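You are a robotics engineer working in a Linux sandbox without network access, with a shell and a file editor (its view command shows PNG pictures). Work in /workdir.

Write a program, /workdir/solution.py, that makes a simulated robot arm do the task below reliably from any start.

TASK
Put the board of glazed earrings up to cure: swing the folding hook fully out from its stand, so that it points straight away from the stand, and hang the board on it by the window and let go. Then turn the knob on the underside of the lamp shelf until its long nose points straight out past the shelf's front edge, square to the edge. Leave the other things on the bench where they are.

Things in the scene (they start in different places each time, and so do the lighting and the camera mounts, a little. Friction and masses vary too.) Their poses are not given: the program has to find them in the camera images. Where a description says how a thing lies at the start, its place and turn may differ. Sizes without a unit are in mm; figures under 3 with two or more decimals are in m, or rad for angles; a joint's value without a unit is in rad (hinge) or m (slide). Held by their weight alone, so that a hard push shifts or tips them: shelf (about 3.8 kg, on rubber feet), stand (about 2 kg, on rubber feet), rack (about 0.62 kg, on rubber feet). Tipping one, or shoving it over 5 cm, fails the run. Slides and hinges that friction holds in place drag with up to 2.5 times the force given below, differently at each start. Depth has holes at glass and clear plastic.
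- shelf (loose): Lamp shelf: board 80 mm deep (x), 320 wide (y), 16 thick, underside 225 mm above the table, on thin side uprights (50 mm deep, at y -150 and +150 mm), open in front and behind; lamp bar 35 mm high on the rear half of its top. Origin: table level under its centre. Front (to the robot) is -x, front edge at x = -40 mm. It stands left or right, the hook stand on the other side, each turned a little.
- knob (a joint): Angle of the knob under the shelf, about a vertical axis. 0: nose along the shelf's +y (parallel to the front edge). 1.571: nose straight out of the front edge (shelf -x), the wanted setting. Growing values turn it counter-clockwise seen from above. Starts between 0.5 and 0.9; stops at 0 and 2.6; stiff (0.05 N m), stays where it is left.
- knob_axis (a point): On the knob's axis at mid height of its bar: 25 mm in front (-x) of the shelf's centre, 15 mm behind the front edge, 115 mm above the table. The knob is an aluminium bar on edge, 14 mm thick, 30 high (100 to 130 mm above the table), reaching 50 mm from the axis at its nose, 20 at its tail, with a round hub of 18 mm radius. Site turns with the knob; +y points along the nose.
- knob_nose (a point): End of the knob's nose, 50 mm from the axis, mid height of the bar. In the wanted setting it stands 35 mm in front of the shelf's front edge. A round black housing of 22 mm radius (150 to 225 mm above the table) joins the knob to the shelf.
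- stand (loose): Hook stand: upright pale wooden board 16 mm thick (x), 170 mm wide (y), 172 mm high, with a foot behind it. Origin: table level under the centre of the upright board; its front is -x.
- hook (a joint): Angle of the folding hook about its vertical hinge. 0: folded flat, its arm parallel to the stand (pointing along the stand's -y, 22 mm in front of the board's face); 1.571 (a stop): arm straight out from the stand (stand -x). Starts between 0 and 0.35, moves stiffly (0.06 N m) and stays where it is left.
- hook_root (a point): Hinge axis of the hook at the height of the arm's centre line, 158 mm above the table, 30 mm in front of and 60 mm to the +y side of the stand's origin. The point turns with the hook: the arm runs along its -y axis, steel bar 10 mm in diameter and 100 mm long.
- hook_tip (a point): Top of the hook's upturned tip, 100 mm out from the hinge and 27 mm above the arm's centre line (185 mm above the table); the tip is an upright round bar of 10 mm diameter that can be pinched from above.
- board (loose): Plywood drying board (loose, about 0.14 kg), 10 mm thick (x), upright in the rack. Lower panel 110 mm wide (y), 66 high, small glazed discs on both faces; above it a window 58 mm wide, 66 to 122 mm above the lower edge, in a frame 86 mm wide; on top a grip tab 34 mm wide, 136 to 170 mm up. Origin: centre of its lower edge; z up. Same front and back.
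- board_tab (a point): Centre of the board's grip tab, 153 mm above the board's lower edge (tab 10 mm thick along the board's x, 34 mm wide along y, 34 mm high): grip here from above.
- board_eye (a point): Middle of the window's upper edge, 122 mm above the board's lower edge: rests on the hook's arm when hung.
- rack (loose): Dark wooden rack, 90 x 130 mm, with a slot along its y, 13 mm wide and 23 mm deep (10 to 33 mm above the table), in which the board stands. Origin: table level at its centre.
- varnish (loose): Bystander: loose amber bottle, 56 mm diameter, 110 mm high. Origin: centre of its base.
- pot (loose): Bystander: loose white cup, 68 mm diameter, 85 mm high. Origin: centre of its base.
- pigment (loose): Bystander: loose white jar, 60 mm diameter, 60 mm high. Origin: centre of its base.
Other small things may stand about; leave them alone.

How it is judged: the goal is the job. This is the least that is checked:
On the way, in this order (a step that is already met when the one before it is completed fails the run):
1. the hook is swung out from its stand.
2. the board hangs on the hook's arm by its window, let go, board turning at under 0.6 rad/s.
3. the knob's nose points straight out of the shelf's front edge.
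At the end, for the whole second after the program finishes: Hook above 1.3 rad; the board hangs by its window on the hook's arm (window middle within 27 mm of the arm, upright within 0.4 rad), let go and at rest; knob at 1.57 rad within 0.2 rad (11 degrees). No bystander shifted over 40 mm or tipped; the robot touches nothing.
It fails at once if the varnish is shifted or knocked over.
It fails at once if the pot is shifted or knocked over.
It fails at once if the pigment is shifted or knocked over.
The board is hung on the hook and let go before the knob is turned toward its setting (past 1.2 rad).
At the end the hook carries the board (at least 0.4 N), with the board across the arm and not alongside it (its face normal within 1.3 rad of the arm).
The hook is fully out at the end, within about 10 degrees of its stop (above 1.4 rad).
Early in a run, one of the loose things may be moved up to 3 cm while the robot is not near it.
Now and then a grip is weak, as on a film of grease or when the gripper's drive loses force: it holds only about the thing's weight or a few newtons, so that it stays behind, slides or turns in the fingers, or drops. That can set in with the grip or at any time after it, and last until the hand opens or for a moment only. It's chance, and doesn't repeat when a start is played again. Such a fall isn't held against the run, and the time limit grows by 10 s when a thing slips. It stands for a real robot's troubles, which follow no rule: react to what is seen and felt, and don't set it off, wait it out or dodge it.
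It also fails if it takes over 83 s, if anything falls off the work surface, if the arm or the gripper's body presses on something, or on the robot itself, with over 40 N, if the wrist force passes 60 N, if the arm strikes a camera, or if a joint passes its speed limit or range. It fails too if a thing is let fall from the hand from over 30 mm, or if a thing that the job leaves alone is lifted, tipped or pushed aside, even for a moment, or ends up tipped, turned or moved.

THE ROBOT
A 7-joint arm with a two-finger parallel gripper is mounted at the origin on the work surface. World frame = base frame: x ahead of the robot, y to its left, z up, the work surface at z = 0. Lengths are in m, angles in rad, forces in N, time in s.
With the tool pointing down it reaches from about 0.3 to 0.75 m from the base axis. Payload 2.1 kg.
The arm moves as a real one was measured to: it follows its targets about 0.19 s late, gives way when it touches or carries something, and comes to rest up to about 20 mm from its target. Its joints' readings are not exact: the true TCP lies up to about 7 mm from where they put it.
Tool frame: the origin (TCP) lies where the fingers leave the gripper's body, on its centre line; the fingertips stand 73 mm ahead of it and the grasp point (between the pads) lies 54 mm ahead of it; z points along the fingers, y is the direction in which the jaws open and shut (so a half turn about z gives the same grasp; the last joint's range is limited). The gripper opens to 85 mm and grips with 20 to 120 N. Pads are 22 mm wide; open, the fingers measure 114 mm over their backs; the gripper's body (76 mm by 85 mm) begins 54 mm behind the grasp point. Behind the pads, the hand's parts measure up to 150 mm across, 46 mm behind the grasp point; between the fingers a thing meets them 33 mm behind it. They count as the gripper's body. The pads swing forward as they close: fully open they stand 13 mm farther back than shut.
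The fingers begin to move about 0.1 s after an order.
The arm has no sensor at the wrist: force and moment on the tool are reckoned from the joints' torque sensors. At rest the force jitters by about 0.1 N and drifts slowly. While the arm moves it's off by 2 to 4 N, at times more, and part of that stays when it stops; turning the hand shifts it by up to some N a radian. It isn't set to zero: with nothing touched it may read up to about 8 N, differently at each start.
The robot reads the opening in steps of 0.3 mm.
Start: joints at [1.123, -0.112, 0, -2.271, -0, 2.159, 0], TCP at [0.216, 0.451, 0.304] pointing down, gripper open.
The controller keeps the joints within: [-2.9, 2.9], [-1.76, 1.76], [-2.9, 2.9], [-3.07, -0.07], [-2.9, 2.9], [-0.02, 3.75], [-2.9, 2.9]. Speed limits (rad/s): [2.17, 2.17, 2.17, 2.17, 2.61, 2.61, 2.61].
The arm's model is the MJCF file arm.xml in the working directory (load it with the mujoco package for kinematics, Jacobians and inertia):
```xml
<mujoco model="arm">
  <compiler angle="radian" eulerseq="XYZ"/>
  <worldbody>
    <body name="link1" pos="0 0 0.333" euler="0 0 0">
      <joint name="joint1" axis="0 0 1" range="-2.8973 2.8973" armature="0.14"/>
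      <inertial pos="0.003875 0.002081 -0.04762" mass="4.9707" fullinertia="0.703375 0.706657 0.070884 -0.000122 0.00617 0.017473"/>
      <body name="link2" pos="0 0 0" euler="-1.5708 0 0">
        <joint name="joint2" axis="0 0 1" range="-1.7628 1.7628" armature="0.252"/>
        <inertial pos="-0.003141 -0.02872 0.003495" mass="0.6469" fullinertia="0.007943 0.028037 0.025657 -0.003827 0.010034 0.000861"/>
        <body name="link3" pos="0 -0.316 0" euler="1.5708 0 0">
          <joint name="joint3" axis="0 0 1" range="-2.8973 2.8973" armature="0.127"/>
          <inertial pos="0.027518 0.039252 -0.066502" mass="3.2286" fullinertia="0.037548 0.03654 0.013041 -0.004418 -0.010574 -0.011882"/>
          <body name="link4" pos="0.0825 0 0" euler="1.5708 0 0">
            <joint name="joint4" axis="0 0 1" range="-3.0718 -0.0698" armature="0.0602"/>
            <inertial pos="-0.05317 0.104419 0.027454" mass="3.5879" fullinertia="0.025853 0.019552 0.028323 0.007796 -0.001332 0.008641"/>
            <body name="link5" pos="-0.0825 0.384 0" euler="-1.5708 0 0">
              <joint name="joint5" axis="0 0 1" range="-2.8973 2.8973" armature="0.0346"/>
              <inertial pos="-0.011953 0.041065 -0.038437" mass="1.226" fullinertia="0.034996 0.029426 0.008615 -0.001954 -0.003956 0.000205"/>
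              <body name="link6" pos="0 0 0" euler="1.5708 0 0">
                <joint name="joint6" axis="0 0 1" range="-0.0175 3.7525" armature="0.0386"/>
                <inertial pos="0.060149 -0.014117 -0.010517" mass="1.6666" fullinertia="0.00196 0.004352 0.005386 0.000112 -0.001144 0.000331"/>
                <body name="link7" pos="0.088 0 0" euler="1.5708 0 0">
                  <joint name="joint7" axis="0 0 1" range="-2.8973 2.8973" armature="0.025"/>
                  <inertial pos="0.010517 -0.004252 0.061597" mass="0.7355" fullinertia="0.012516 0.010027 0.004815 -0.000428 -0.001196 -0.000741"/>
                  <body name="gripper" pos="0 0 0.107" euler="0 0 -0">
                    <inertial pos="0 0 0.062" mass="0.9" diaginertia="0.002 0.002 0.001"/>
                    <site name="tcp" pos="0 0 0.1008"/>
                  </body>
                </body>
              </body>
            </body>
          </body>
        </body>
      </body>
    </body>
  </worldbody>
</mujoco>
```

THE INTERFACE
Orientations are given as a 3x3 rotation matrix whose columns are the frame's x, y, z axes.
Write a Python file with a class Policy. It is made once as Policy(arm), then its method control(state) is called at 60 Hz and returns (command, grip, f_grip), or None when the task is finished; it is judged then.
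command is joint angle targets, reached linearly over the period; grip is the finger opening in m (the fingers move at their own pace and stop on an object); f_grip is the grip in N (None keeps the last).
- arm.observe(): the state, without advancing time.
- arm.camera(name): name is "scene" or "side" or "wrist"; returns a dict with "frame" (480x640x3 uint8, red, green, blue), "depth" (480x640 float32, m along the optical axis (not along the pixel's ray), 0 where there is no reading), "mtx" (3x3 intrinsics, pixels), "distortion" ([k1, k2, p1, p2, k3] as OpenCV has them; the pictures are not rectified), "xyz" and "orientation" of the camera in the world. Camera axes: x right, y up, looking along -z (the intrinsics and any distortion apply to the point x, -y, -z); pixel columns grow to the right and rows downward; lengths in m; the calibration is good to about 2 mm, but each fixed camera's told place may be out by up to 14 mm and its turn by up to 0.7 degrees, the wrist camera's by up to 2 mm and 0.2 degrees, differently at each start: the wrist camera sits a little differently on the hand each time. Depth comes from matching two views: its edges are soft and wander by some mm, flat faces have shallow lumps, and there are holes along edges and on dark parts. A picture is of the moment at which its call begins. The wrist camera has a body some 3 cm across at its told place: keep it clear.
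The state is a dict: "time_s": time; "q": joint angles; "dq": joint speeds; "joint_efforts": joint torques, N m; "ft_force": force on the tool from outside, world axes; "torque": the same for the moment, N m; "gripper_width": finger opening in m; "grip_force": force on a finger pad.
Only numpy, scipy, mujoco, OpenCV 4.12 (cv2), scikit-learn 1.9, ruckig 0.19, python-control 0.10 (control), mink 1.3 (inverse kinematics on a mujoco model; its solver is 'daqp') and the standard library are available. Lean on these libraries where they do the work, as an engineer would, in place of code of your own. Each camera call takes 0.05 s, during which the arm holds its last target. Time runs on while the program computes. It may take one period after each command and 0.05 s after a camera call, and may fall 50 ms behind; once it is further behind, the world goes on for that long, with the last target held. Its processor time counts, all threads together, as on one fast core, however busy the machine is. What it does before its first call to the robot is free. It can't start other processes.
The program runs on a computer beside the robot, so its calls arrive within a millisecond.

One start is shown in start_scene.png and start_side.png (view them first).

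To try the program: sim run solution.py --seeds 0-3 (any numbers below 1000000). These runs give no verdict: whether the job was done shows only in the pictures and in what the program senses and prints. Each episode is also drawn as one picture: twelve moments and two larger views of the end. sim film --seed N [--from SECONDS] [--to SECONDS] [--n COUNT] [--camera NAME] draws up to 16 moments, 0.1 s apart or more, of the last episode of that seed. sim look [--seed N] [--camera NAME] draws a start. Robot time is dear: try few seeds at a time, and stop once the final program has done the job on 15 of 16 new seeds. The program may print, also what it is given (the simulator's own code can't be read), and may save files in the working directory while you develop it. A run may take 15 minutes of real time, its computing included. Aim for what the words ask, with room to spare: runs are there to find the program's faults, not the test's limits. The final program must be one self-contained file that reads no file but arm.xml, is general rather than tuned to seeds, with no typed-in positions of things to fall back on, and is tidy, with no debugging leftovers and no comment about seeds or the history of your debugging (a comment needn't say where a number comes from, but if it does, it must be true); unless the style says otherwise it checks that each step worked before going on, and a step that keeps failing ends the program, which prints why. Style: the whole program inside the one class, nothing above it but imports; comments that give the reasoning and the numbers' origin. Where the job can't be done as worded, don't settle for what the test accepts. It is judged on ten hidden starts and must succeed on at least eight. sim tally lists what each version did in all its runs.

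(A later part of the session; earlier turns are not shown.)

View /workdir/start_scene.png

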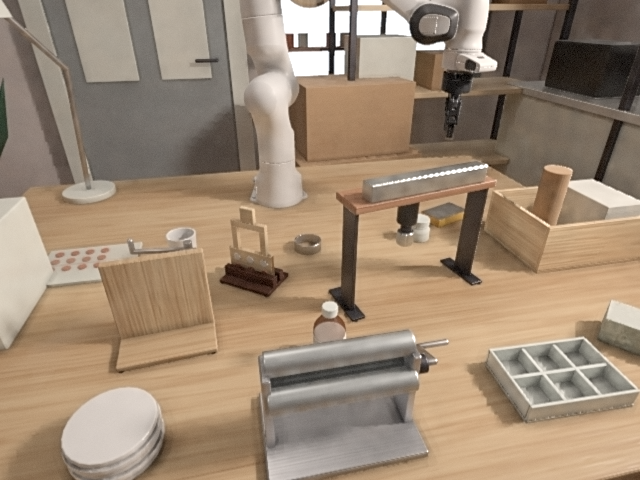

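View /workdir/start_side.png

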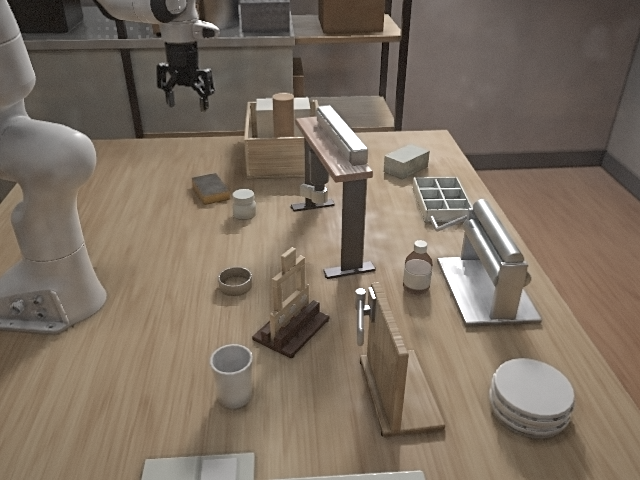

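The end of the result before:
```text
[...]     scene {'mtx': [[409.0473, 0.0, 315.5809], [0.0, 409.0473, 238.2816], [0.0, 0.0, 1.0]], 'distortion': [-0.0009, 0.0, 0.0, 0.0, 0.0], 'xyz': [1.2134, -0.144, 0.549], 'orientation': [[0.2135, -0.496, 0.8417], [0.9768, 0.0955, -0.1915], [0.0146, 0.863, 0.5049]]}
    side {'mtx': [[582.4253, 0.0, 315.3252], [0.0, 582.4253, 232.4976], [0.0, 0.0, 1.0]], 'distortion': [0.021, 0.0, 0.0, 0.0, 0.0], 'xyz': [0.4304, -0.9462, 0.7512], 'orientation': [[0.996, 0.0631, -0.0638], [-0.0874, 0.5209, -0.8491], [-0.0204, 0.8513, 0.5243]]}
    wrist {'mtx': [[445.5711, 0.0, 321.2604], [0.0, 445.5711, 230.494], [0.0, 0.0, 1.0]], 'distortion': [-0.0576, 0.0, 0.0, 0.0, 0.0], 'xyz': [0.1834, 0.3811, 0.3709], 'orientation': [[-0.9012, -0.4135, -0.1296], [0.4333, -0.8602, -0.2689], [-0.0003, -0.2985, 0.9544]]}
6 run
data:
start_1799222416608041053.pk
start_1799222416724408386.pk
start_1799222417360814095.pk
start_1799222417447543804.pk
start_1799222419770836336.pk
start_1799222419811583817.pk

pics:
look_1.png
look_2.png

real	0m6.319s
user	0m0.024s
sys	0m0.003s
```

```bash
cd /workdir; cat > dev/u.py <<'E'
import numpy as np, pickle, glob, cv2
def cloud(c):
    K=np.array(c['mtx']);D=np.array(c['distortion'],float)
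    u,v=np.meshgrid(np.arange(640.),np.arange(480.))
    n=cv2.undistortPoints(np.stack([u,v],-1).reshape(-1,1,2),K,D).reshape(480,640,2)
    d=c['depth']
    p=np.stack([n[...,0]*d,-n[...,1]*d,-d],-1)
    return p@np.array(c['orientation']).T+np.array(c['xyz']), d>0
def top(P,C=None,x=(0.1,0.9),y=(-0.55,0.55),res=0.002,zmax=0.3):
    import matplotlib
    m=(P[:,0]>x[0])&(P[:,0]<x[1])&(P[:,1]>y[0])&(P[:,1]<y[1])&(P[:,2]<zmax)
    P=P[m];o=np.argsort(P[:,2]);P=P[o]
    H=int((x[1]-x[0])/res)+1;W=int((y[1]-y[0])/res)+1
    im=np.zeros((H,W,3),np.uint8)
    col=cv2.applyColorMap(np.clip(P[:,2]/zmax*255,0,255).astype(np.uint8)[:,None],cv2.COLORMAP_TURBO)[:,0] if C is None else C[m][o][:,::-1]
    im[((x[1]-P[:,0])/res).astype(int),((y[1]-P[:,1])/res).astype(int)]=col
    return im
E
sed -i '/import matplotlib/d' dev/u.py
python -c "import matplotlib" ; cat > dev/v1.py <<'E'
from u import *
fs=sorted(glob.glob('data/start*'))
ims=[];rg=[]
for f in fs:
    d=pickle.load(open(f,'rb'))
    P=np.vstack([cloud(d[n])[0][cloud(d[n])[1]] for n in('scene','side')])
    im=top(P)
    for x in np.arange(.1,.9,.1): cv2.line(im,(0,int((.9-x)/.002)),(8,int((.9-x)/.002)),(255,255,255))
    for y in np.arange(-.5,.6,.1): cv2.line(im,(int((.55-y)/.002),0),(int((.55-y)/.002),8),(255,255,255))
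    ims.append(im); rg.append(d['side']['frame'][...,::-1])
cv2.imwrite('pics/t.png',np.vstack([np.hstack(ims[:3]),np.hstack(ims[3:])]))
cv2.imwrite('pics/t2.png',np.vstack([np.hstack(rg[:3]),np.hstack(rg[3:])]))
E
PYTHONPATH=dev python dev/v1.py
```

View /workdir/pics/t.png

View /workdir/pics/t2.png

```text
Traceback (most recent call last):
  File "/workdir/dev/v1.py", line 1, in <module>
    from u import *
  File "/workdir/dev/u.py", line 1, in <module>
    import numpy as np, pickle, glob, cv2
ModuleNotFoundError: No module named 'cv2'
```

```text
The path /workdir/pics/t.png does not exist. Please provide a valid path.
```

```text
The path /workdir/pics/t2.png does not exist. Please provide a valid path.
```

```bash
cd /workdir; python dev/v1.py; python -c "import matplotlib; print('mpl')"
```

View /workdir/pics/t.png

View /workdir/pics/t2.png

```text
mpl
```

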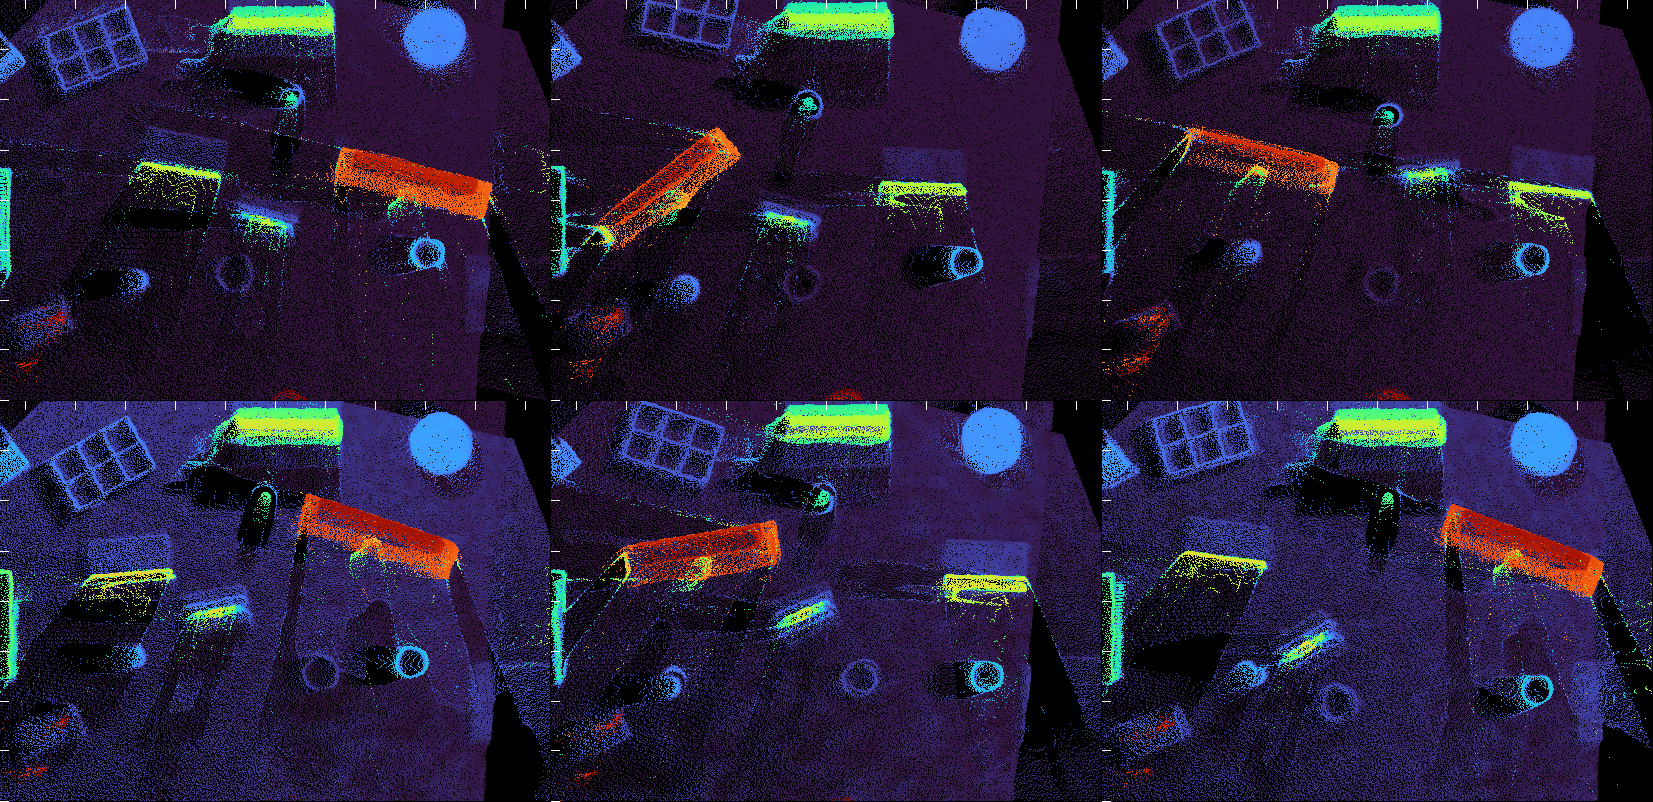

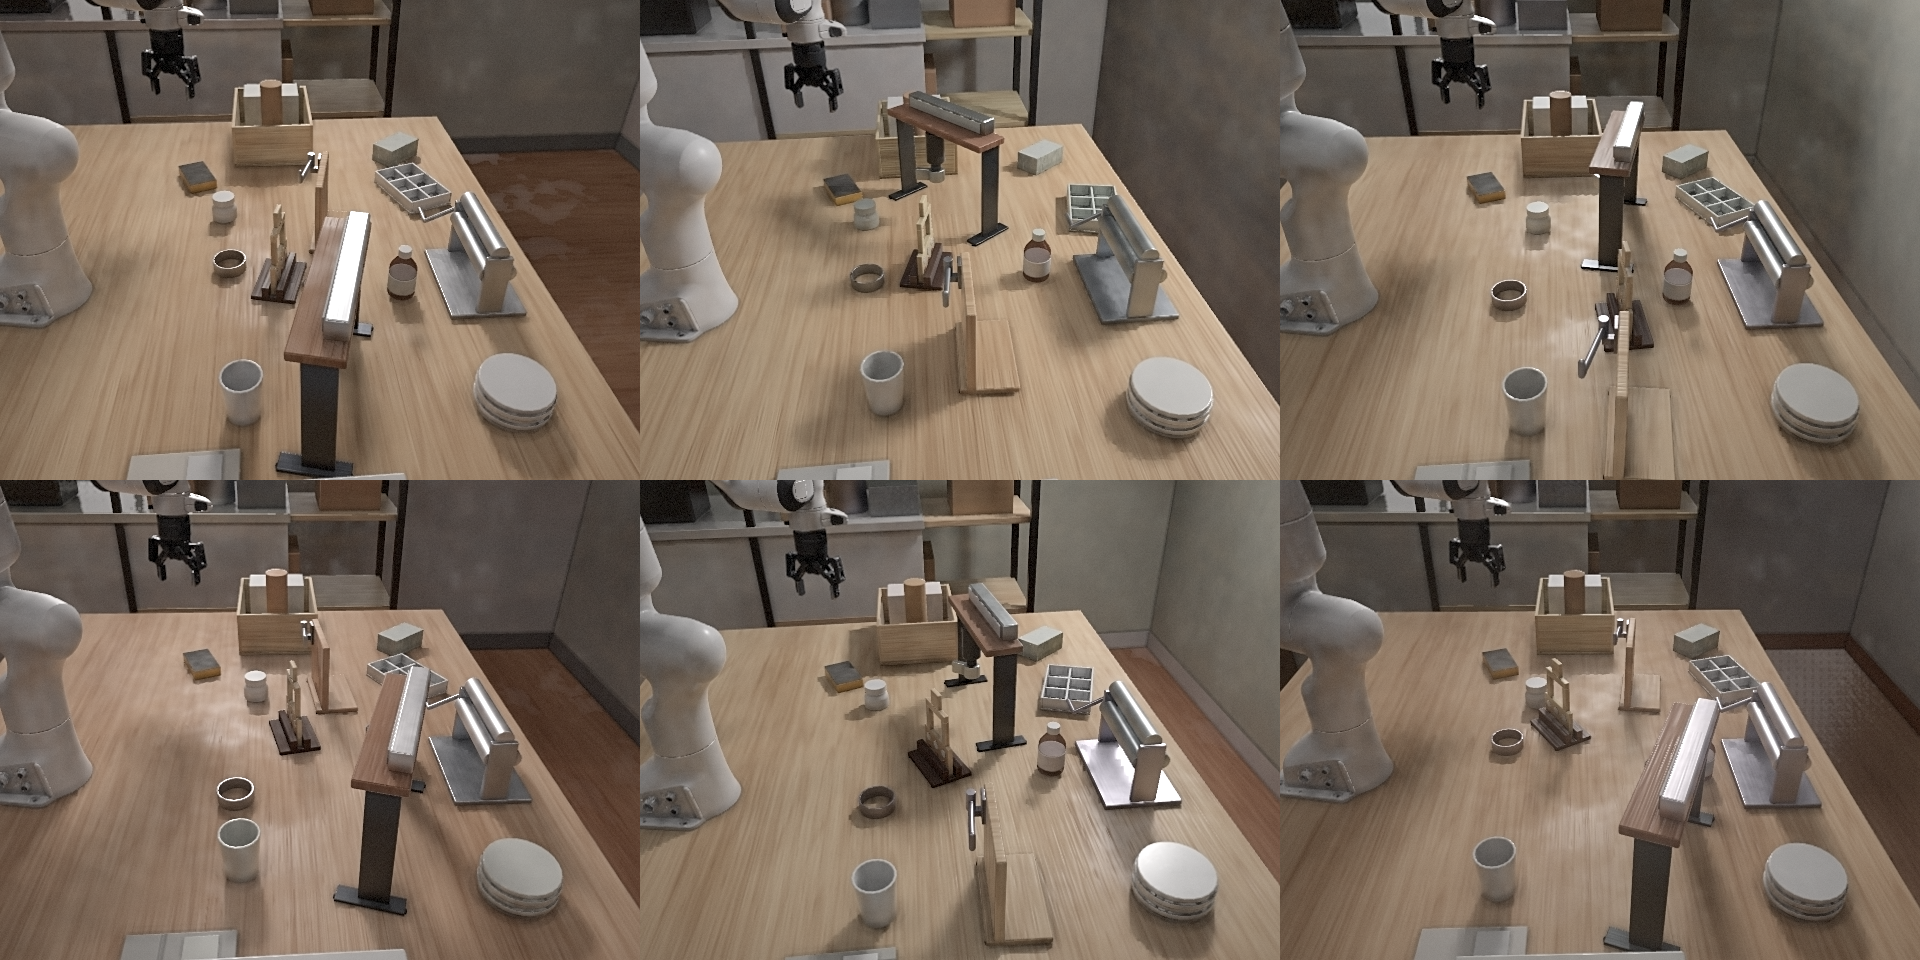

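```bash
cd /workdir; cat > dev/survey.py <<'E'
import numpy as np, pickle, time, os, mujoco
from scipy.spatial.transform import Rotation as Ro
class Policy:
    def __init__(s, arm):
        s.arm=arm; s.m=mujoco.MjModel.from_xml_path('arm.xml'); s.d=mujoco.MjData(s.m)
        s.log=[];s.shots=[];s.g=s.run();s.grip=0.085
    def fk(s,q):
        s.d.qpos[:]=q;mujoco.mj_kinematics(s.m,s.d);mujoco.mj_comPos(s.m,s.d)
        return s.d.site_xpos[0].copy(),s.d.site_xmat[0].reshape(3,3).copy()
    def ik(s,p,R,q):
        q=q.copy();J=np.zeros((6,7))
        for i in range(100):
            a,B=s.fk(q);e=np.r_[p-a,Ro.from_matrix(R@B.T).as_rotvec()]
            mujoco.mj_jacSite(s.m,s.d,J[:3],J[3:],0);P=np.linalg.pinv(J)
            n=np.zeros(7);n[2]=-q[2]
            q+=0.5*P@e+0.3*(np.eye(7)-P@J)@n
        return q
    def R(s,yaw,tilt):
        return Ro.from_euler('ZY',[yaw,-tilt]).as_matrix()@np.diag([1,-1,-1.])
    def go(s,q,T):
        q0=s.q.copy();n=int(T*60)
        for i in range(1,n+1):
            u=i/n;s.q=q0+(q-q0)*(10*u**3-15*u**4+6*u**5);yield
    def run(s):
        s.q=s.st['q'].copy()
        s.shots.append((s.st,{n:s.arm.camera(n) for n in('scene','side','wrist')}))
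        for p,yaw,t,T,g in [((0.36,0.25,0.42),0,0.25,1.5,.085),((0.36,0,0.42),0,0.25,1.2,.085),((0.36,-0.25,0.42),0,0.25,1.2,.04),((0.40,-0.25,0.36),0,0.1,1.0,.02),((0.40,0.25,0.36),0,0.1,2.0,0.)]:
            s.grip=g
            yield from s.go(s.ik(np.array(p),s.R(yaw,t),s.q),T)
            for i in range(45): yield
            s.shots.append((s.st,{'wrist':s.arm.camera('wrist')}))
        qq=s.q.copy()
        yield from s.go(s.ik(np.array((0.46,0.22,0.39)),s.R(0,.1),s.q),2.5)
        yield from s.go(qq,2.5)
        for i in range(30): yield
        pickle.dump((s.log,s.shots),open(f'data/surv_{time.time_ns()}.pk','wb'))
    def control(s, st):
        s.st=st
        try: next(s.g)
        except StopIteration: return None
        s.log.append((st,s.q.copy()))
        return s.q,s.grip,40
E
time sim run dev/survey.py --seeds 0-2; ls data pics
```

```text
seed 0: ran (17.85 s)
  peaks (forces smoothed over 0.04 s; joint_speed as a share of its limit): {'wrist_N': 2.05, 'joint_speed': 0.5}
seed 1: ran (17.85 s)
  peaks (forces smoothed over 0.04 s; joint_speed as a share of its limit): {'wrist_N': 2.06, 'joint_speed': 0.5}
seed 2: ran (17.85 s)
  peaks (forces smoothed over 0.04 s; joint_speed as a share of its limit): {'wrist_N': 2.05, 'joint_speed': 0.5}
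seed 0 drawn, picture: /workdir/pics/film_9_0.png
seed 1 drawn, picture: /workdir/pics/film_9_1.png
seed 2 drawn, picture: /workdir/pics/film_9_2.png
3 run
data:
start_1799222416608041053.pk
start_1799222416724408386.pk
start_1799222417360814095.pk
start_1799222417447543804.pk
start_1799222419770836336.pk
start_1799222419811583817.pk
surv_1799222527586991334.pk
surv_1799222527806635082.pk
surv_1799222528580541655.pk

pics:
film_9_0.png
film_9_1.png
film_9_2.png
look_1.png
look_2.png
t.png
t2.png

real	0m16.957s
user	0m0.026s
sys	0m0.004s
```

```bash
cd /workdir; cat > dev/v2.py <<'E'
from u import *
from survey import Policy
import matplotlib.pyplot as plt
np.set_printoptions(precision=4,suppress=True)
p=Policy(None)
fs=sorted(glob.glob('data/surv*'))
fig,ax=plt.subplots(9,1,figsize=(16,20))
for k,f in enumerate(fs):
    log,shots=pickle.load(open(f,'rb'))
    t=np.array([s['time_s'] for s,_ in log]);q=np.array([s['q'] for s,_ in log]);c=np.array([c for _,c in log])
    for j in range(7):
        ax[j].plot(t,c[:,j]-q[:,j])
        if k==0: ax[j].plot(t,np.gradient(c[:,j],t)*.19,'k:');ax[j].grid(); ax[j].set_ylim(-.06,.06)
    ax[7].plot(t,[s['ft_force']-log[0][0]['ft_force'] for s,_ in log])
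    ax[8].plot(t,[s['gripper_width'] for s,_ in log])
    for st,cs in shots:
        a,R=p.fk(st['q']);w=cs['wrist']
        print(a,R.T@(w['xyz']-a),(R.T@w['orientation']).ravel(),st['gripper_width'])
    rg=[cs['wrist']['frame'][...,::-1] for _,cs in shots[1:4]]+[shots[5][1]['wrist']['frame'][...,::-1]]
    dp=[]
    for i in (1,2,3,5):
        P,m=cloud(shots[i][1]['wrist']);z=cv2.applyColorMap(np.clip((P[...,2]+.02)/.3*255,0,255).astype(np.uint8),cv2.COLORMAP_TURBO);z[~m]=0;dp.append(z)
    cv2.imwrite(f'pics/s{k}.png',np.vstack([np.hstack([a,b]) for a,b in zip(rg,dp)]))
plt.tight_layout();plt.savefig('pics/t.png',dpi=80)
E
python dev/v2.py
```

View /workdir/pics/t.png

View /workdir/pics/s0.png

View /workdir/pics/film_9_0.png

```text
[0.2165 0.4507 0.3009] [-0.0775  0.0003 -0.0695] [ 0.0004 -0.9526 -0.3042 -1.     -0.0003 -0.0004  0.0003  0.3042 -0.9526] 0.085425
[0.3648 0.2549 0.4161] [-0.0775  0.0003 -0.0695] [ 0.0004 -0.9526 -0.3042 -1.     -0.0003 -0.0004  0.0003  0.3042 -0.9526] 0.08509
[ 0.3662 -0.0021  0.4171] [-0.0775  0.0003 -0.0695] [ 0.0004 -0.9526 -0.3042 -1.     -0.0003 -0.0004  0.0003  0.3042 -0.9526] 0.08509
[ 0.3563 -0.2498  0.4123] [-0.0775  0.0003 -0.0695] [ 0.0004 -0.9526 -0.3041 -1.     -0.0003 -0.0004  0.0003  0.3041 -0.9526] 0.039865000000000005
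[ 0.3969 -0.2487  0.353 ] [-0.0775  0.0003 -0.0695] [ 0.0004 -0.9526 -0.3041 -1.     -0.0003 -0.0004  0.0003  0.3041 -0.9526] 0.0201
[0.3974 0.2492 0.3541] [-0.0775  0.0003 -0.0695] [ 0.0004 -0.9526 -0.3042 -1.     -0.0003 -0.0004  0.0003  0.3042 -0.9526] 0.0
[0.2165 0.4507 0.3009] [-0.0775  0.0003 -0.0695] [ 0.0004 -0.9526 -0.3042 -1.     -0.0003 -0.0004  0.0003  0.3042 -0.9526] 0.085425
[0.3648 0.2549 0.4161] [-0.0775  0.0003 -0.0695] [ 0.0004 -0.9526 -0.3042 -1.     -0.0003 -0.0004  0.0003  0.3042 -0.9526] 0.08509
[ 0.3662 -0.0021  0.4171] [-0.0775  0.0003 -0.0695] [ 0.0004 -0.9526 -0.3042 -1.     -0.0003 -0.0004  0.0003  0.3042 -0.9526] 0.08509
[ 0.3563 -0.2498  0.4123] [-0.0775  0.0003 -0.0695] [ 0.0004 -0.9526 -0.3042 -1.     -0.0003 -0.0004  0.0003  0.3042 -0.9526] 0.039865000000000005
[ 0.3969 -0.2487  0.353 ] [-0.0775  0.0003 -0.0695] [ 0.0004 -0.9526 -0.3041 -1.     -0.0003 -0.0004  0.0003  0.3041 -0.9526] 0.0201
[0.3974 0.2492 0.3541] [-0.0775  0.0003 -0.0695] [ 0.0004 -0.9526 -0.3042 -1.     -0.0003 -0.0004  0.0003  0.3042 -0.9526] 0.0
[0.2165 0.4507 0.3009] [-0.0775  0.0003 -0.0695] [ 0.0004 -0.9526 -0.3042 -1.     -0.0003 -0.0004  0.0003  0.3042 -0.9526] 0.085425
[0.3648 0.2549 0.4161] [-0.0775  0.0003 -0.0695] [ 0.0004 -0.9526 -0.3042 -1.     -0.0003 -0.0004  0.0003  0.3042 -0.9526] 0.08509
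[ 0.3662 -0.0021  0.4171] [-0.0775  0.0003 -0.0695] [ 0.0004 -0.9526 -0.3042 -1.     -0.0003 -0.0004  0.0003  0.3042 -0.9526] 0.08509
[ 0.3563 -0.2498  0.4123] [-0.0775  0.0003 -0.0695] [ 0.0004 -0.9526 -0.3042 -1.     -0.0003 -0.0004  0.0003  0.3042 -0.9526] 0.039865000000000005
[ 0.3969 -0.2487  0.353 ] [-0.0775  0.0003 -0.0695] [ 0.0004 -0.9526 -0.3042 -1.     -0.0003 -0.0004  0.0003  0.3042 -0.9526] 0.0201
[0.3974 0.2492 0.3541] [-0.0775  0.0003 -0.0695] [ 0.0004 -0.9526 -0.3042 -1.     -0.0003 -0.0004  0.0003  0.3042 -0.9526] 0.0
```

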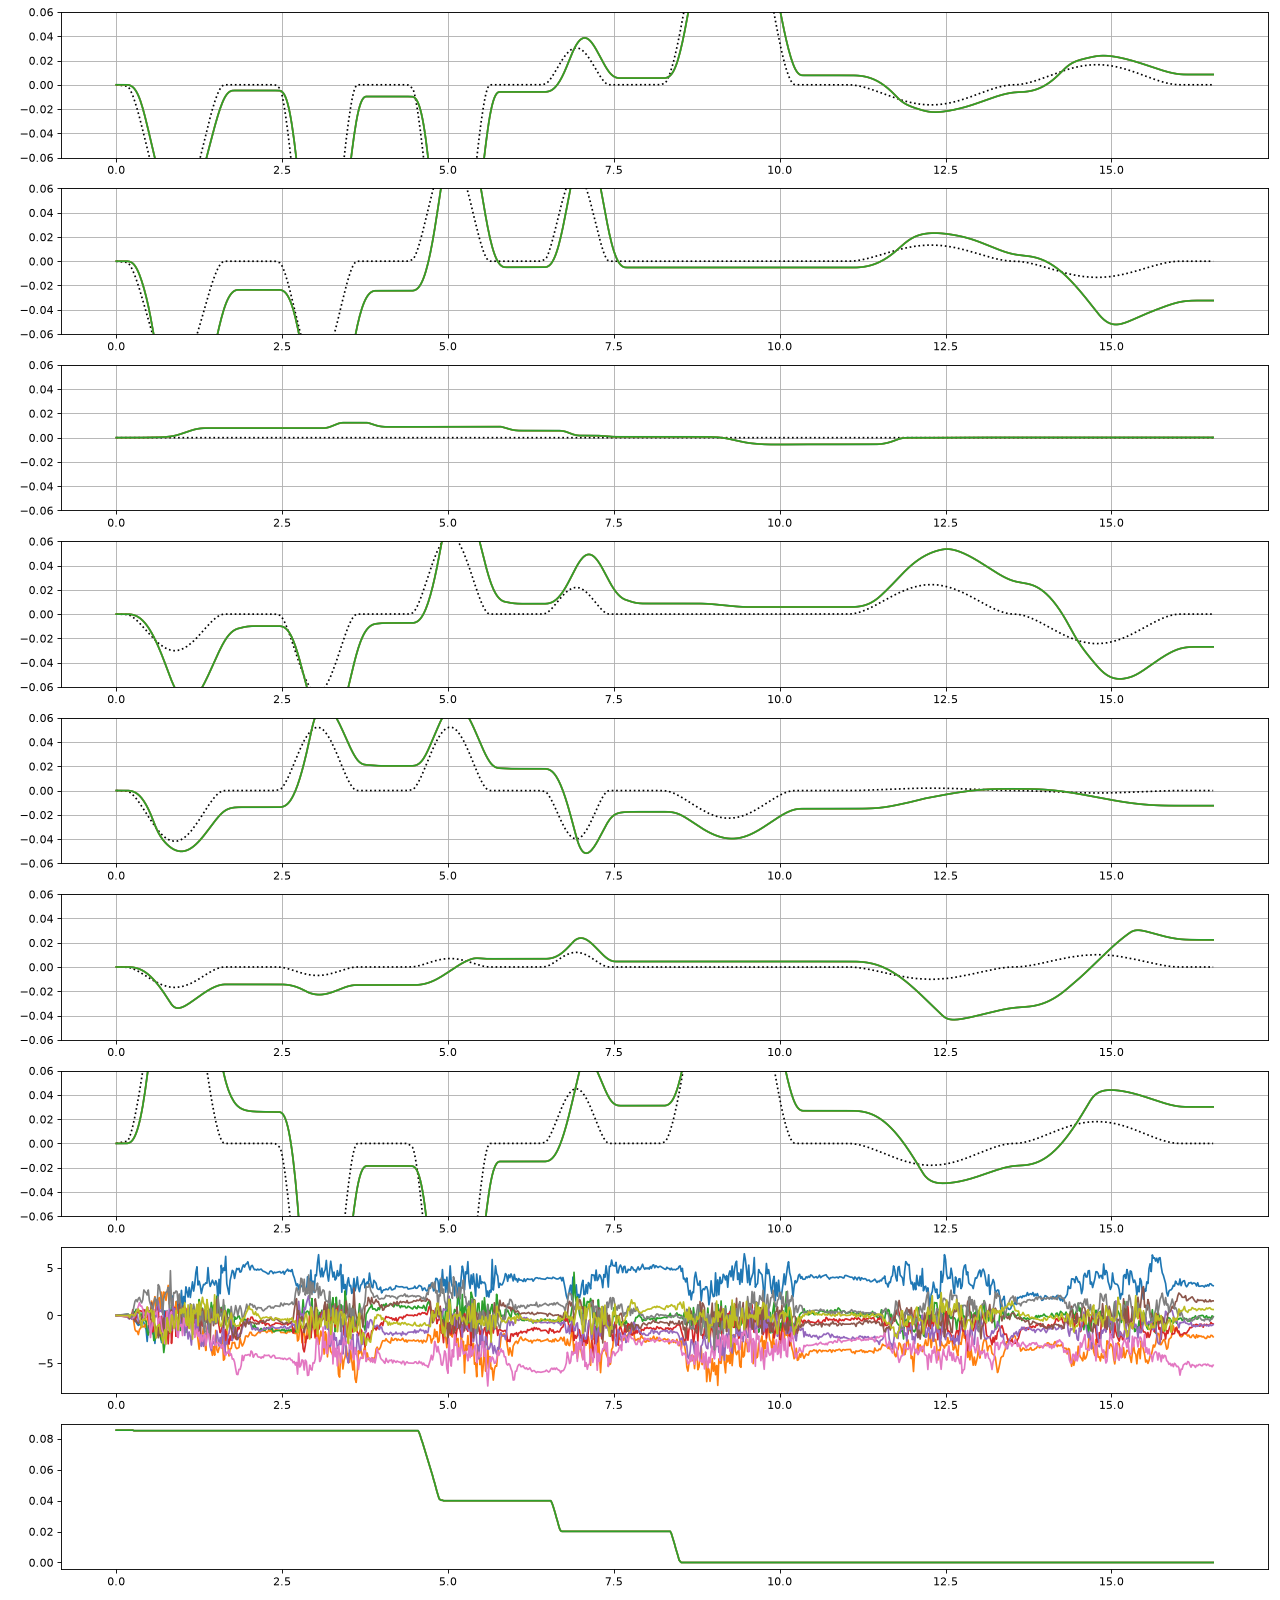

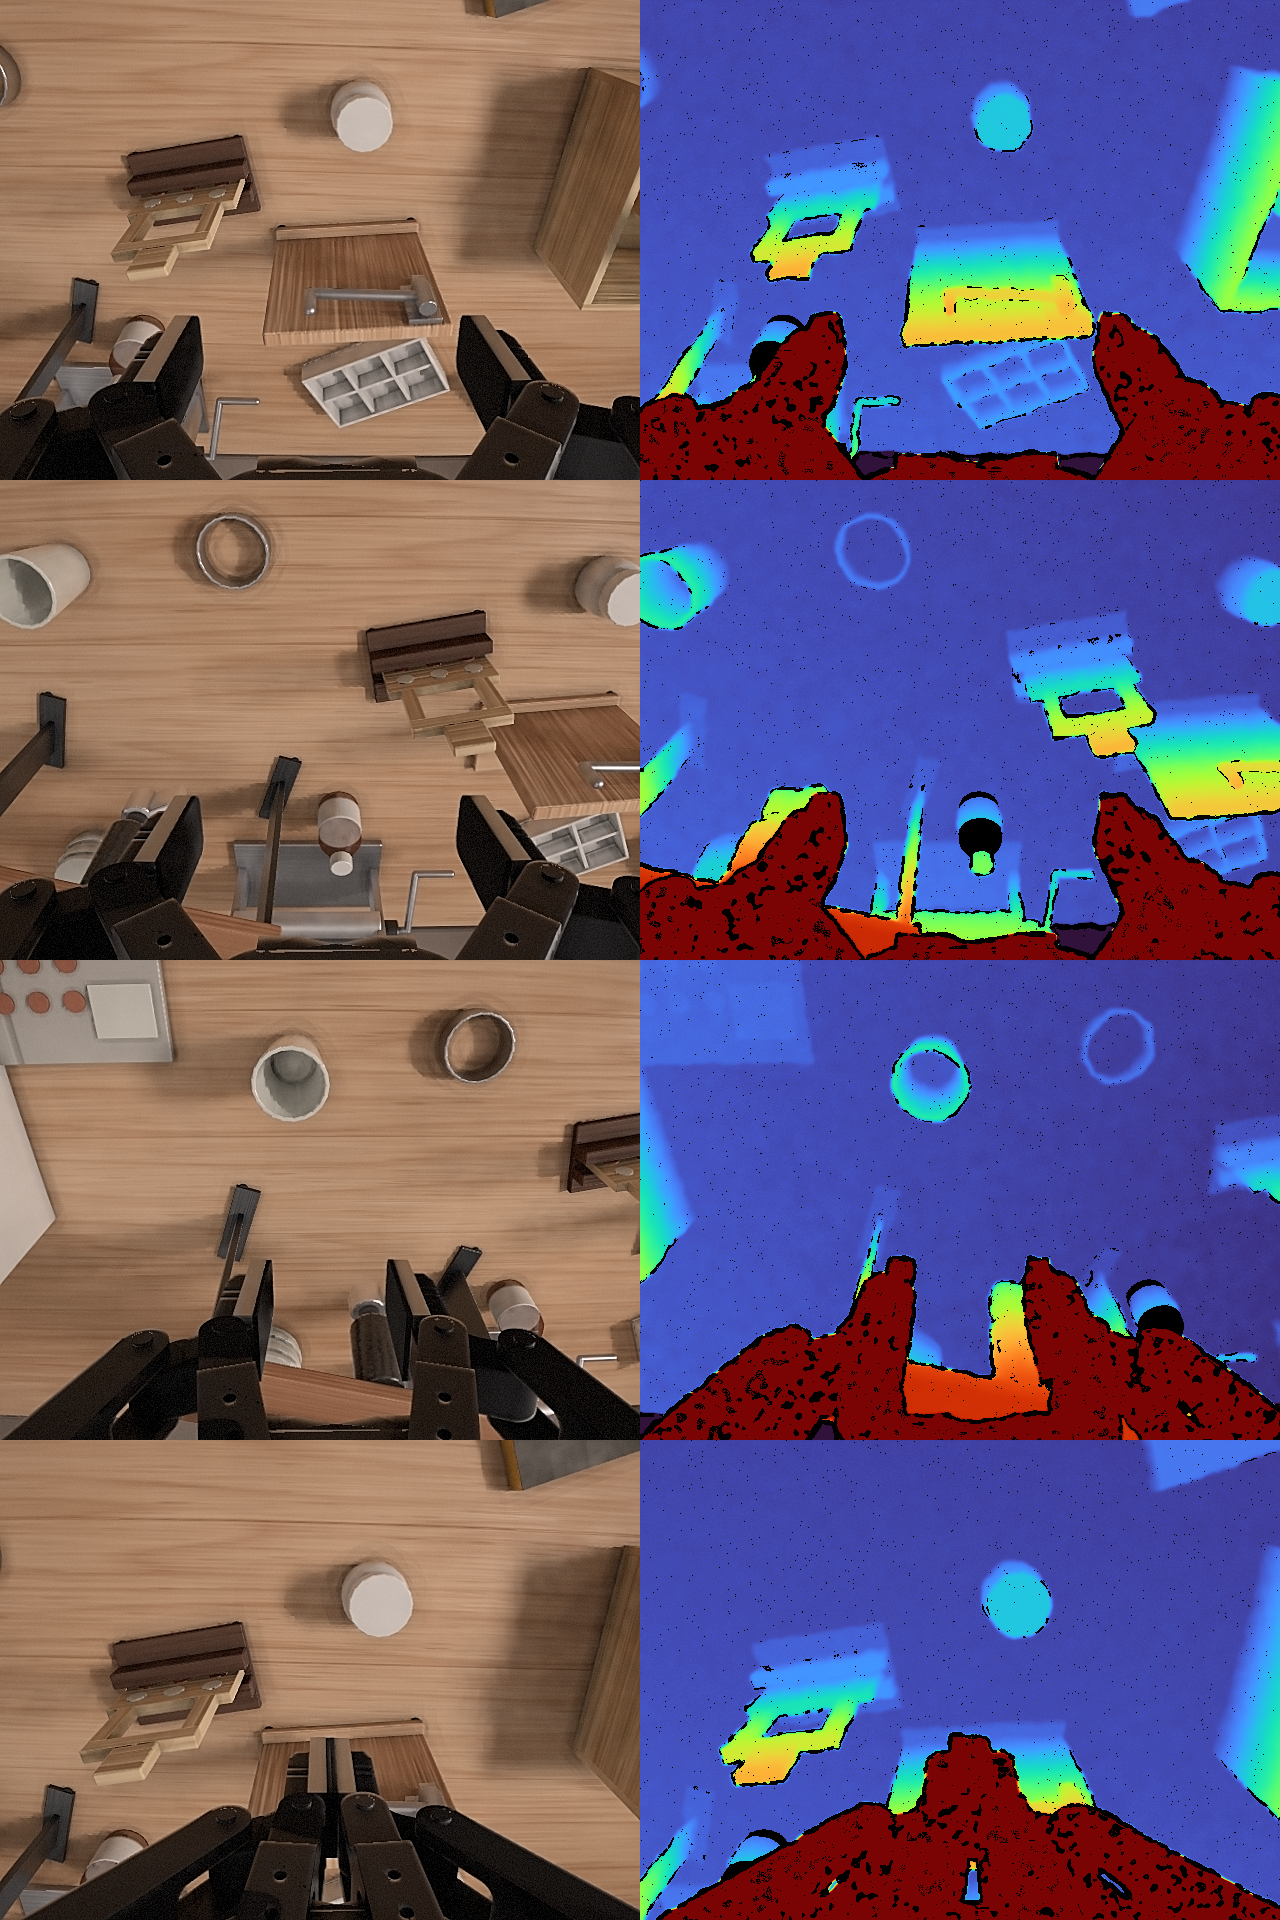

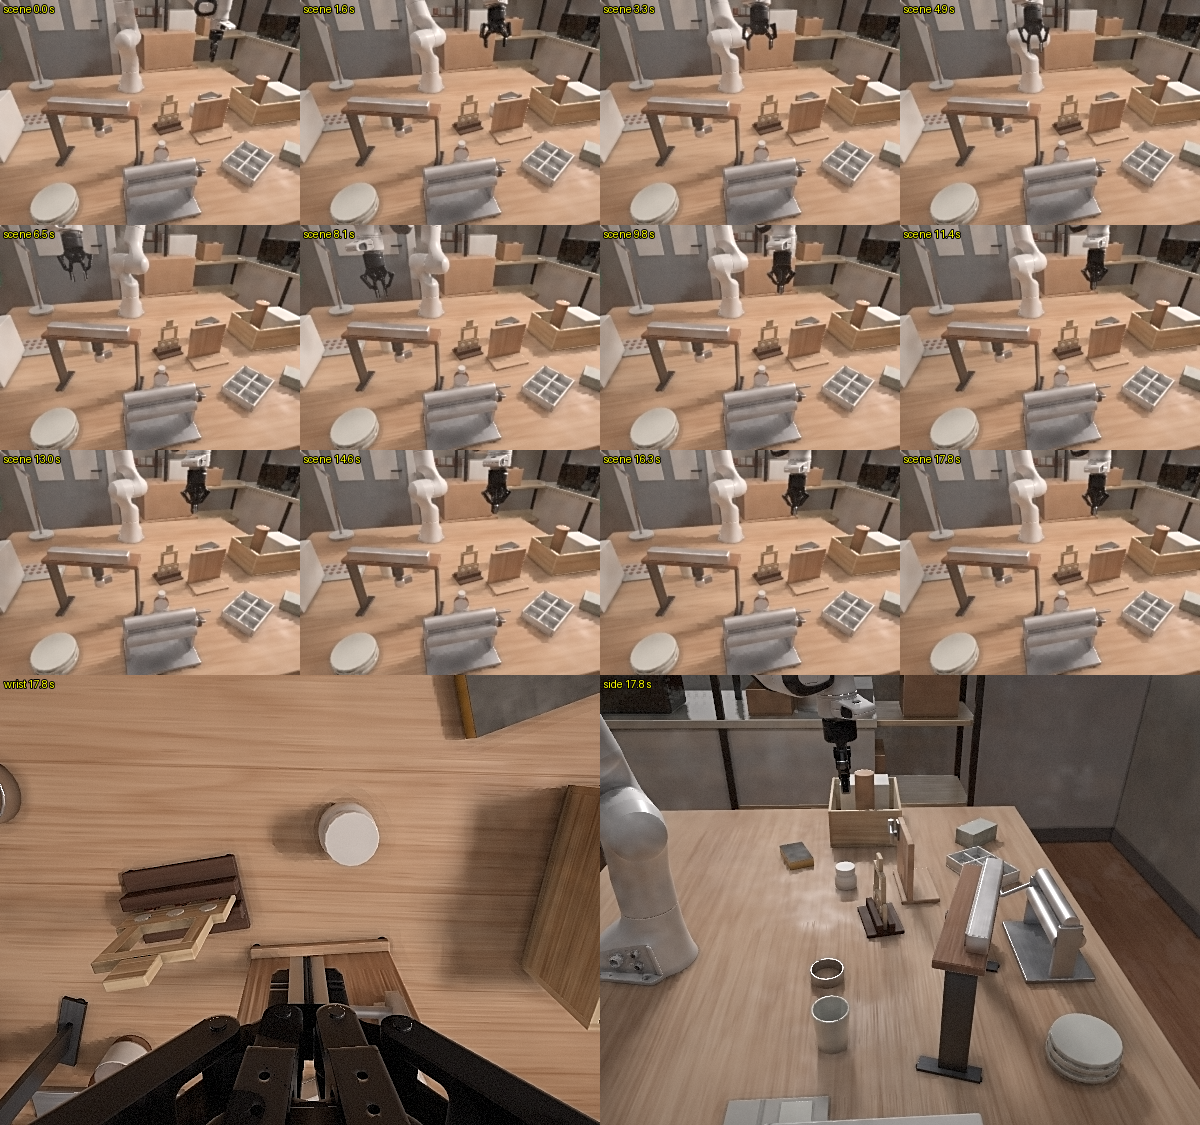

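```bash
cd /workdir; cat > dev/ident.py <<'E'
from u import *
import mujoco
from scipy.signal import savgol_filter
from scipy.optimize import least_squares
import matplotlib.pyplot as plt
np.set_printoptions(precision=3,suppress=True,linewidth=150)
m=mujoco.MjModel.from_xml_path('arm.xml');d=mujoco.MjData(m)
log,_=pickle.load(open(sorted(glob.glob('data/surv*'))[0],'rb'))
t=np.array([s['time_s'] for s,_ in log]);q=np.array([s['q'] for s,_ in log]);c=np.array([c for _,c in log]);dq=np.array([s['dq'] for s,_ in log])
ddq=np.gradient(savgol_filter(dq,7,2,axis=0),t,axis=0)
Js=[];Ma=[];G=[]
for i in range(len(t)):
    d.qpos[:]=q[i];d.qvel[:]=0;mujoco.mj_forward(m,d);J=np.zeros((6,7));mujoco.mj_jac(m,d,J[:3],J[3:],d.xpos[8],8);Js.append(J)
    r=np.zeros(7);mujoco.mj_mulM(m,d,r,ddq[i]);Ma.append(r);G.append(d.qfrc_bias.copy())
Js=np.array(Js);Ma=np.array(Ma);G=np.array(G)
Kq=np.array([40,30,50,25,35,25,10.]);Dq=np.array([4,6,5,5,3,2,1.])
fig,ax=plt.subplots(7,1,figsize=(16,18))
for kx in(400,750):
  for dl in(0,0.017,.033,.05,.067,.083,.1):
    cd=np.stack([np.interp(t-dl,t+1/60,c[:,j]) for j in range(7)],1)
    Kx=np.array([kx]*3+[15]*3);Dx=np.array([37]*3+[2]*3)
    tau=(cd-q)*Kq+np.einsum('nij,i,nik,nk->nj',Js,Kx,Js,cd-q)-dq*Dq-np.einsum('nij,i,nik,nk->nj',Js,Dx,Js,dq)-Ma
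    out=[]
    for j in range(7):
        k=abs(dq[:,j])>0.02
        if k.sum()<10: continue
        A=np.c_[np.sign(dq[k,j]),dq[k,j],np.ones(k.sum())];x=np.linalg.lstsq(A,tau[k,j],rcond=None)[0];out.append(np.r_[x,np.std(A@x-tau[k,j])])
    print(kx,dl,np.array(out).T.round(2).tolist())
    if dl==.033:
        for j in range(7): ax[j].plot(dq[:,j],tau[:,j],'.')
plt.tight_layout();plt.savefig('pics/t.png',dpi=70)
E
python dev/ident.py
```

View /workdir/pics/t.png

```text
400 0 [[1.2, 0.95, 0.66, 0.93, 0.6, 0.9, 0.48], [6.68, 4.3, 60.33, 2.02, 1.29, -2.23, 0.66], [0.06, -1.87, -0.84, 1.04, 0.11, 0.03, 0.2], [1.35, 0.92, 1.33, 0.5, 0.18, 0.17, 0.38]]
400 0.017 [[1.07, 0.92, 1.03, 0.93, 0.63, 0.86, 0.47], [5.06, 3.4, 23.22, 1.63, 0.98, -1.48, 0.47], [0.05, -1.83, -0.6, 1.02, 0.11, 0.05, 0.17], [0.95, 0.69, 0.94, 0.36, 0.13, 0.12, 0.28]]
400 0.033 [[0.96, 0.9, 1.56, 0.93, 0.65, 0.82, 0.46], [3.51, 2.51, -20.53, 1.23, 0.69, -0.77, 0.28], [0.03, -1.8, -0.36, 1.0, 0.11, 0.07, 0.15], [0.59, 0.49, 0.56, 0.24, 0.09, 0.08, 0.19]]
400 0.05 [[0.85, 0.88, 2.33, 0.93, 0.69, 0.79, 0.45], [1.81, 1.5, -76.53, 0.78, 0.36, 0.01, 0.08], [0.01, -1.76, -0.09, 0.98, 0.11, 0.09, 0.12], [0.25, 0.29, 0.17, 0.12, 0.05, 0.04, 0.09]]
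400 0.067 [[0.74, 0.87, 3.26, 0.94, 0.72, 0.75, 0.44], [0.09, 0.44, -140.91, 0.31, 0.03, 0.81, -0.13], [-0.0, -1.72, 0.18, 0.96, 0.12, 0.12, 0.09], [0.18, 0.14, 0.29, 0.11, 0.04, 0.02, 0.03]]
400 0.083 [[0.66, 0.87, 4.31, 0.95, 0.75, 0.71, 0.43], [-1.56, -0.6, -209.5, -0.16, -0.29, 1.57, -0.33], [-0.02, -1.69, 0.44, 0.94, 0.12, 0.14, 0.06], [0.42, 0.19, 0.68, 0.22, 0.06, 0.05, 0.09]]
400 0.1 [[0.57, 0.87, 5.61, 0.96, 0.78, 0.67, 0.42], [-3.33, -1.76, -290.86, -0.67, -0.63, 2.39, -0.54], [-0.04, -1.66, 0.73, 0.91, 0.12, 0.16, 0.03], [0.69, 0.36, 1.1, 0.36, 0.11, 0.1, 0.18]]
750 0 [[2.1, 0.81, -16.7, 1.32, 0.07, 0.88, 0.48], [16.03, 12.53, 1044.83, 4.48, 1.57, 0.22, 0.66], [0.52, -3.12, -2.83, 1.97, -0.1, -0.06, 0.2], [3.08, 2.32, 4.38, 1.57, 0.72, 0.73, 0.38]]
750 0.017 [[1.9, 0.79, -15.1, 1.32, 0.15, 0.83, 0.47], [13.51, 11.15, 934.52, 3.96, 1.2, 1.29, 0.47], [0.46, -3.05, -2.41, 1.93, -0.08, -0.03, 0.17], [2.45, 1.97, 3.71, 1.34, 0.63, 0.66, 0.28]]
750 0.033 [[1.73, 0.77, -13.25, 1.32, 0.23, 0.77, 0.46], [11.09, 9.77, 813.86, 3.43, 0.84, 2.32, 0.28], [0.41, -2.99, -1.99, 1.89, -0.06, 0.0, 0.15], [1.9, 1.65, 3.06, 1.12, 0.54, 0.59, 0.19]]
750 0.05 [[1.57, 0.76, -10.9, 1.33, 0.32, 0.72, 0.45], [8.46, 8.23, 667.57, 2.83, 0.47, 3.43, 0.08], [0.35, -2.93, -1.54, 1.85, -0.03, 0.04, 0.12], [1.35, 1.32, 2.35, 0.88, 0.44, 0.52, 0.09]]
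750 0.067 [[1.41, 0.76, -8.22, 1.34, 0.4, 0.66, 0.44], [5.78, 6.61, 505.13, 2.2, 0.1, 4.56, -0.13], [0.3, -2.87, -1.07, 1.81, -0.01, 0.07, 0.09], [0.86, 1.0, 1.63, 0.65, 0.35, 0.46, 0.03]]
750 0.083 [[1.27, 0.77, -5.38, 1.36, 0.48, 0.61, 0.43], [3.22, 5.01, 337.17, 1.58, -0.26, 5.64, -0.33], [0.24, -2.81, -0.61, 1.78, 0.01, 0.11, 0.06], [0.48, 0.72, 0.95, 0.44, 0.26, 0.39, 0.09]]
750 0.1 [[1.14, 0.8, -2.02, 1.38, 0.56, 0.55, 0.42], [0.47, 3.24, 142.8, 0.89, -0.64, 6.8, -0.54], [0.19, -2.75, -0.12, 1.73, 0.04, 0.15, 0.03], [0.33, 0.45, 0.25, 0.25, 0.18, 0.33, 0.18]]
```

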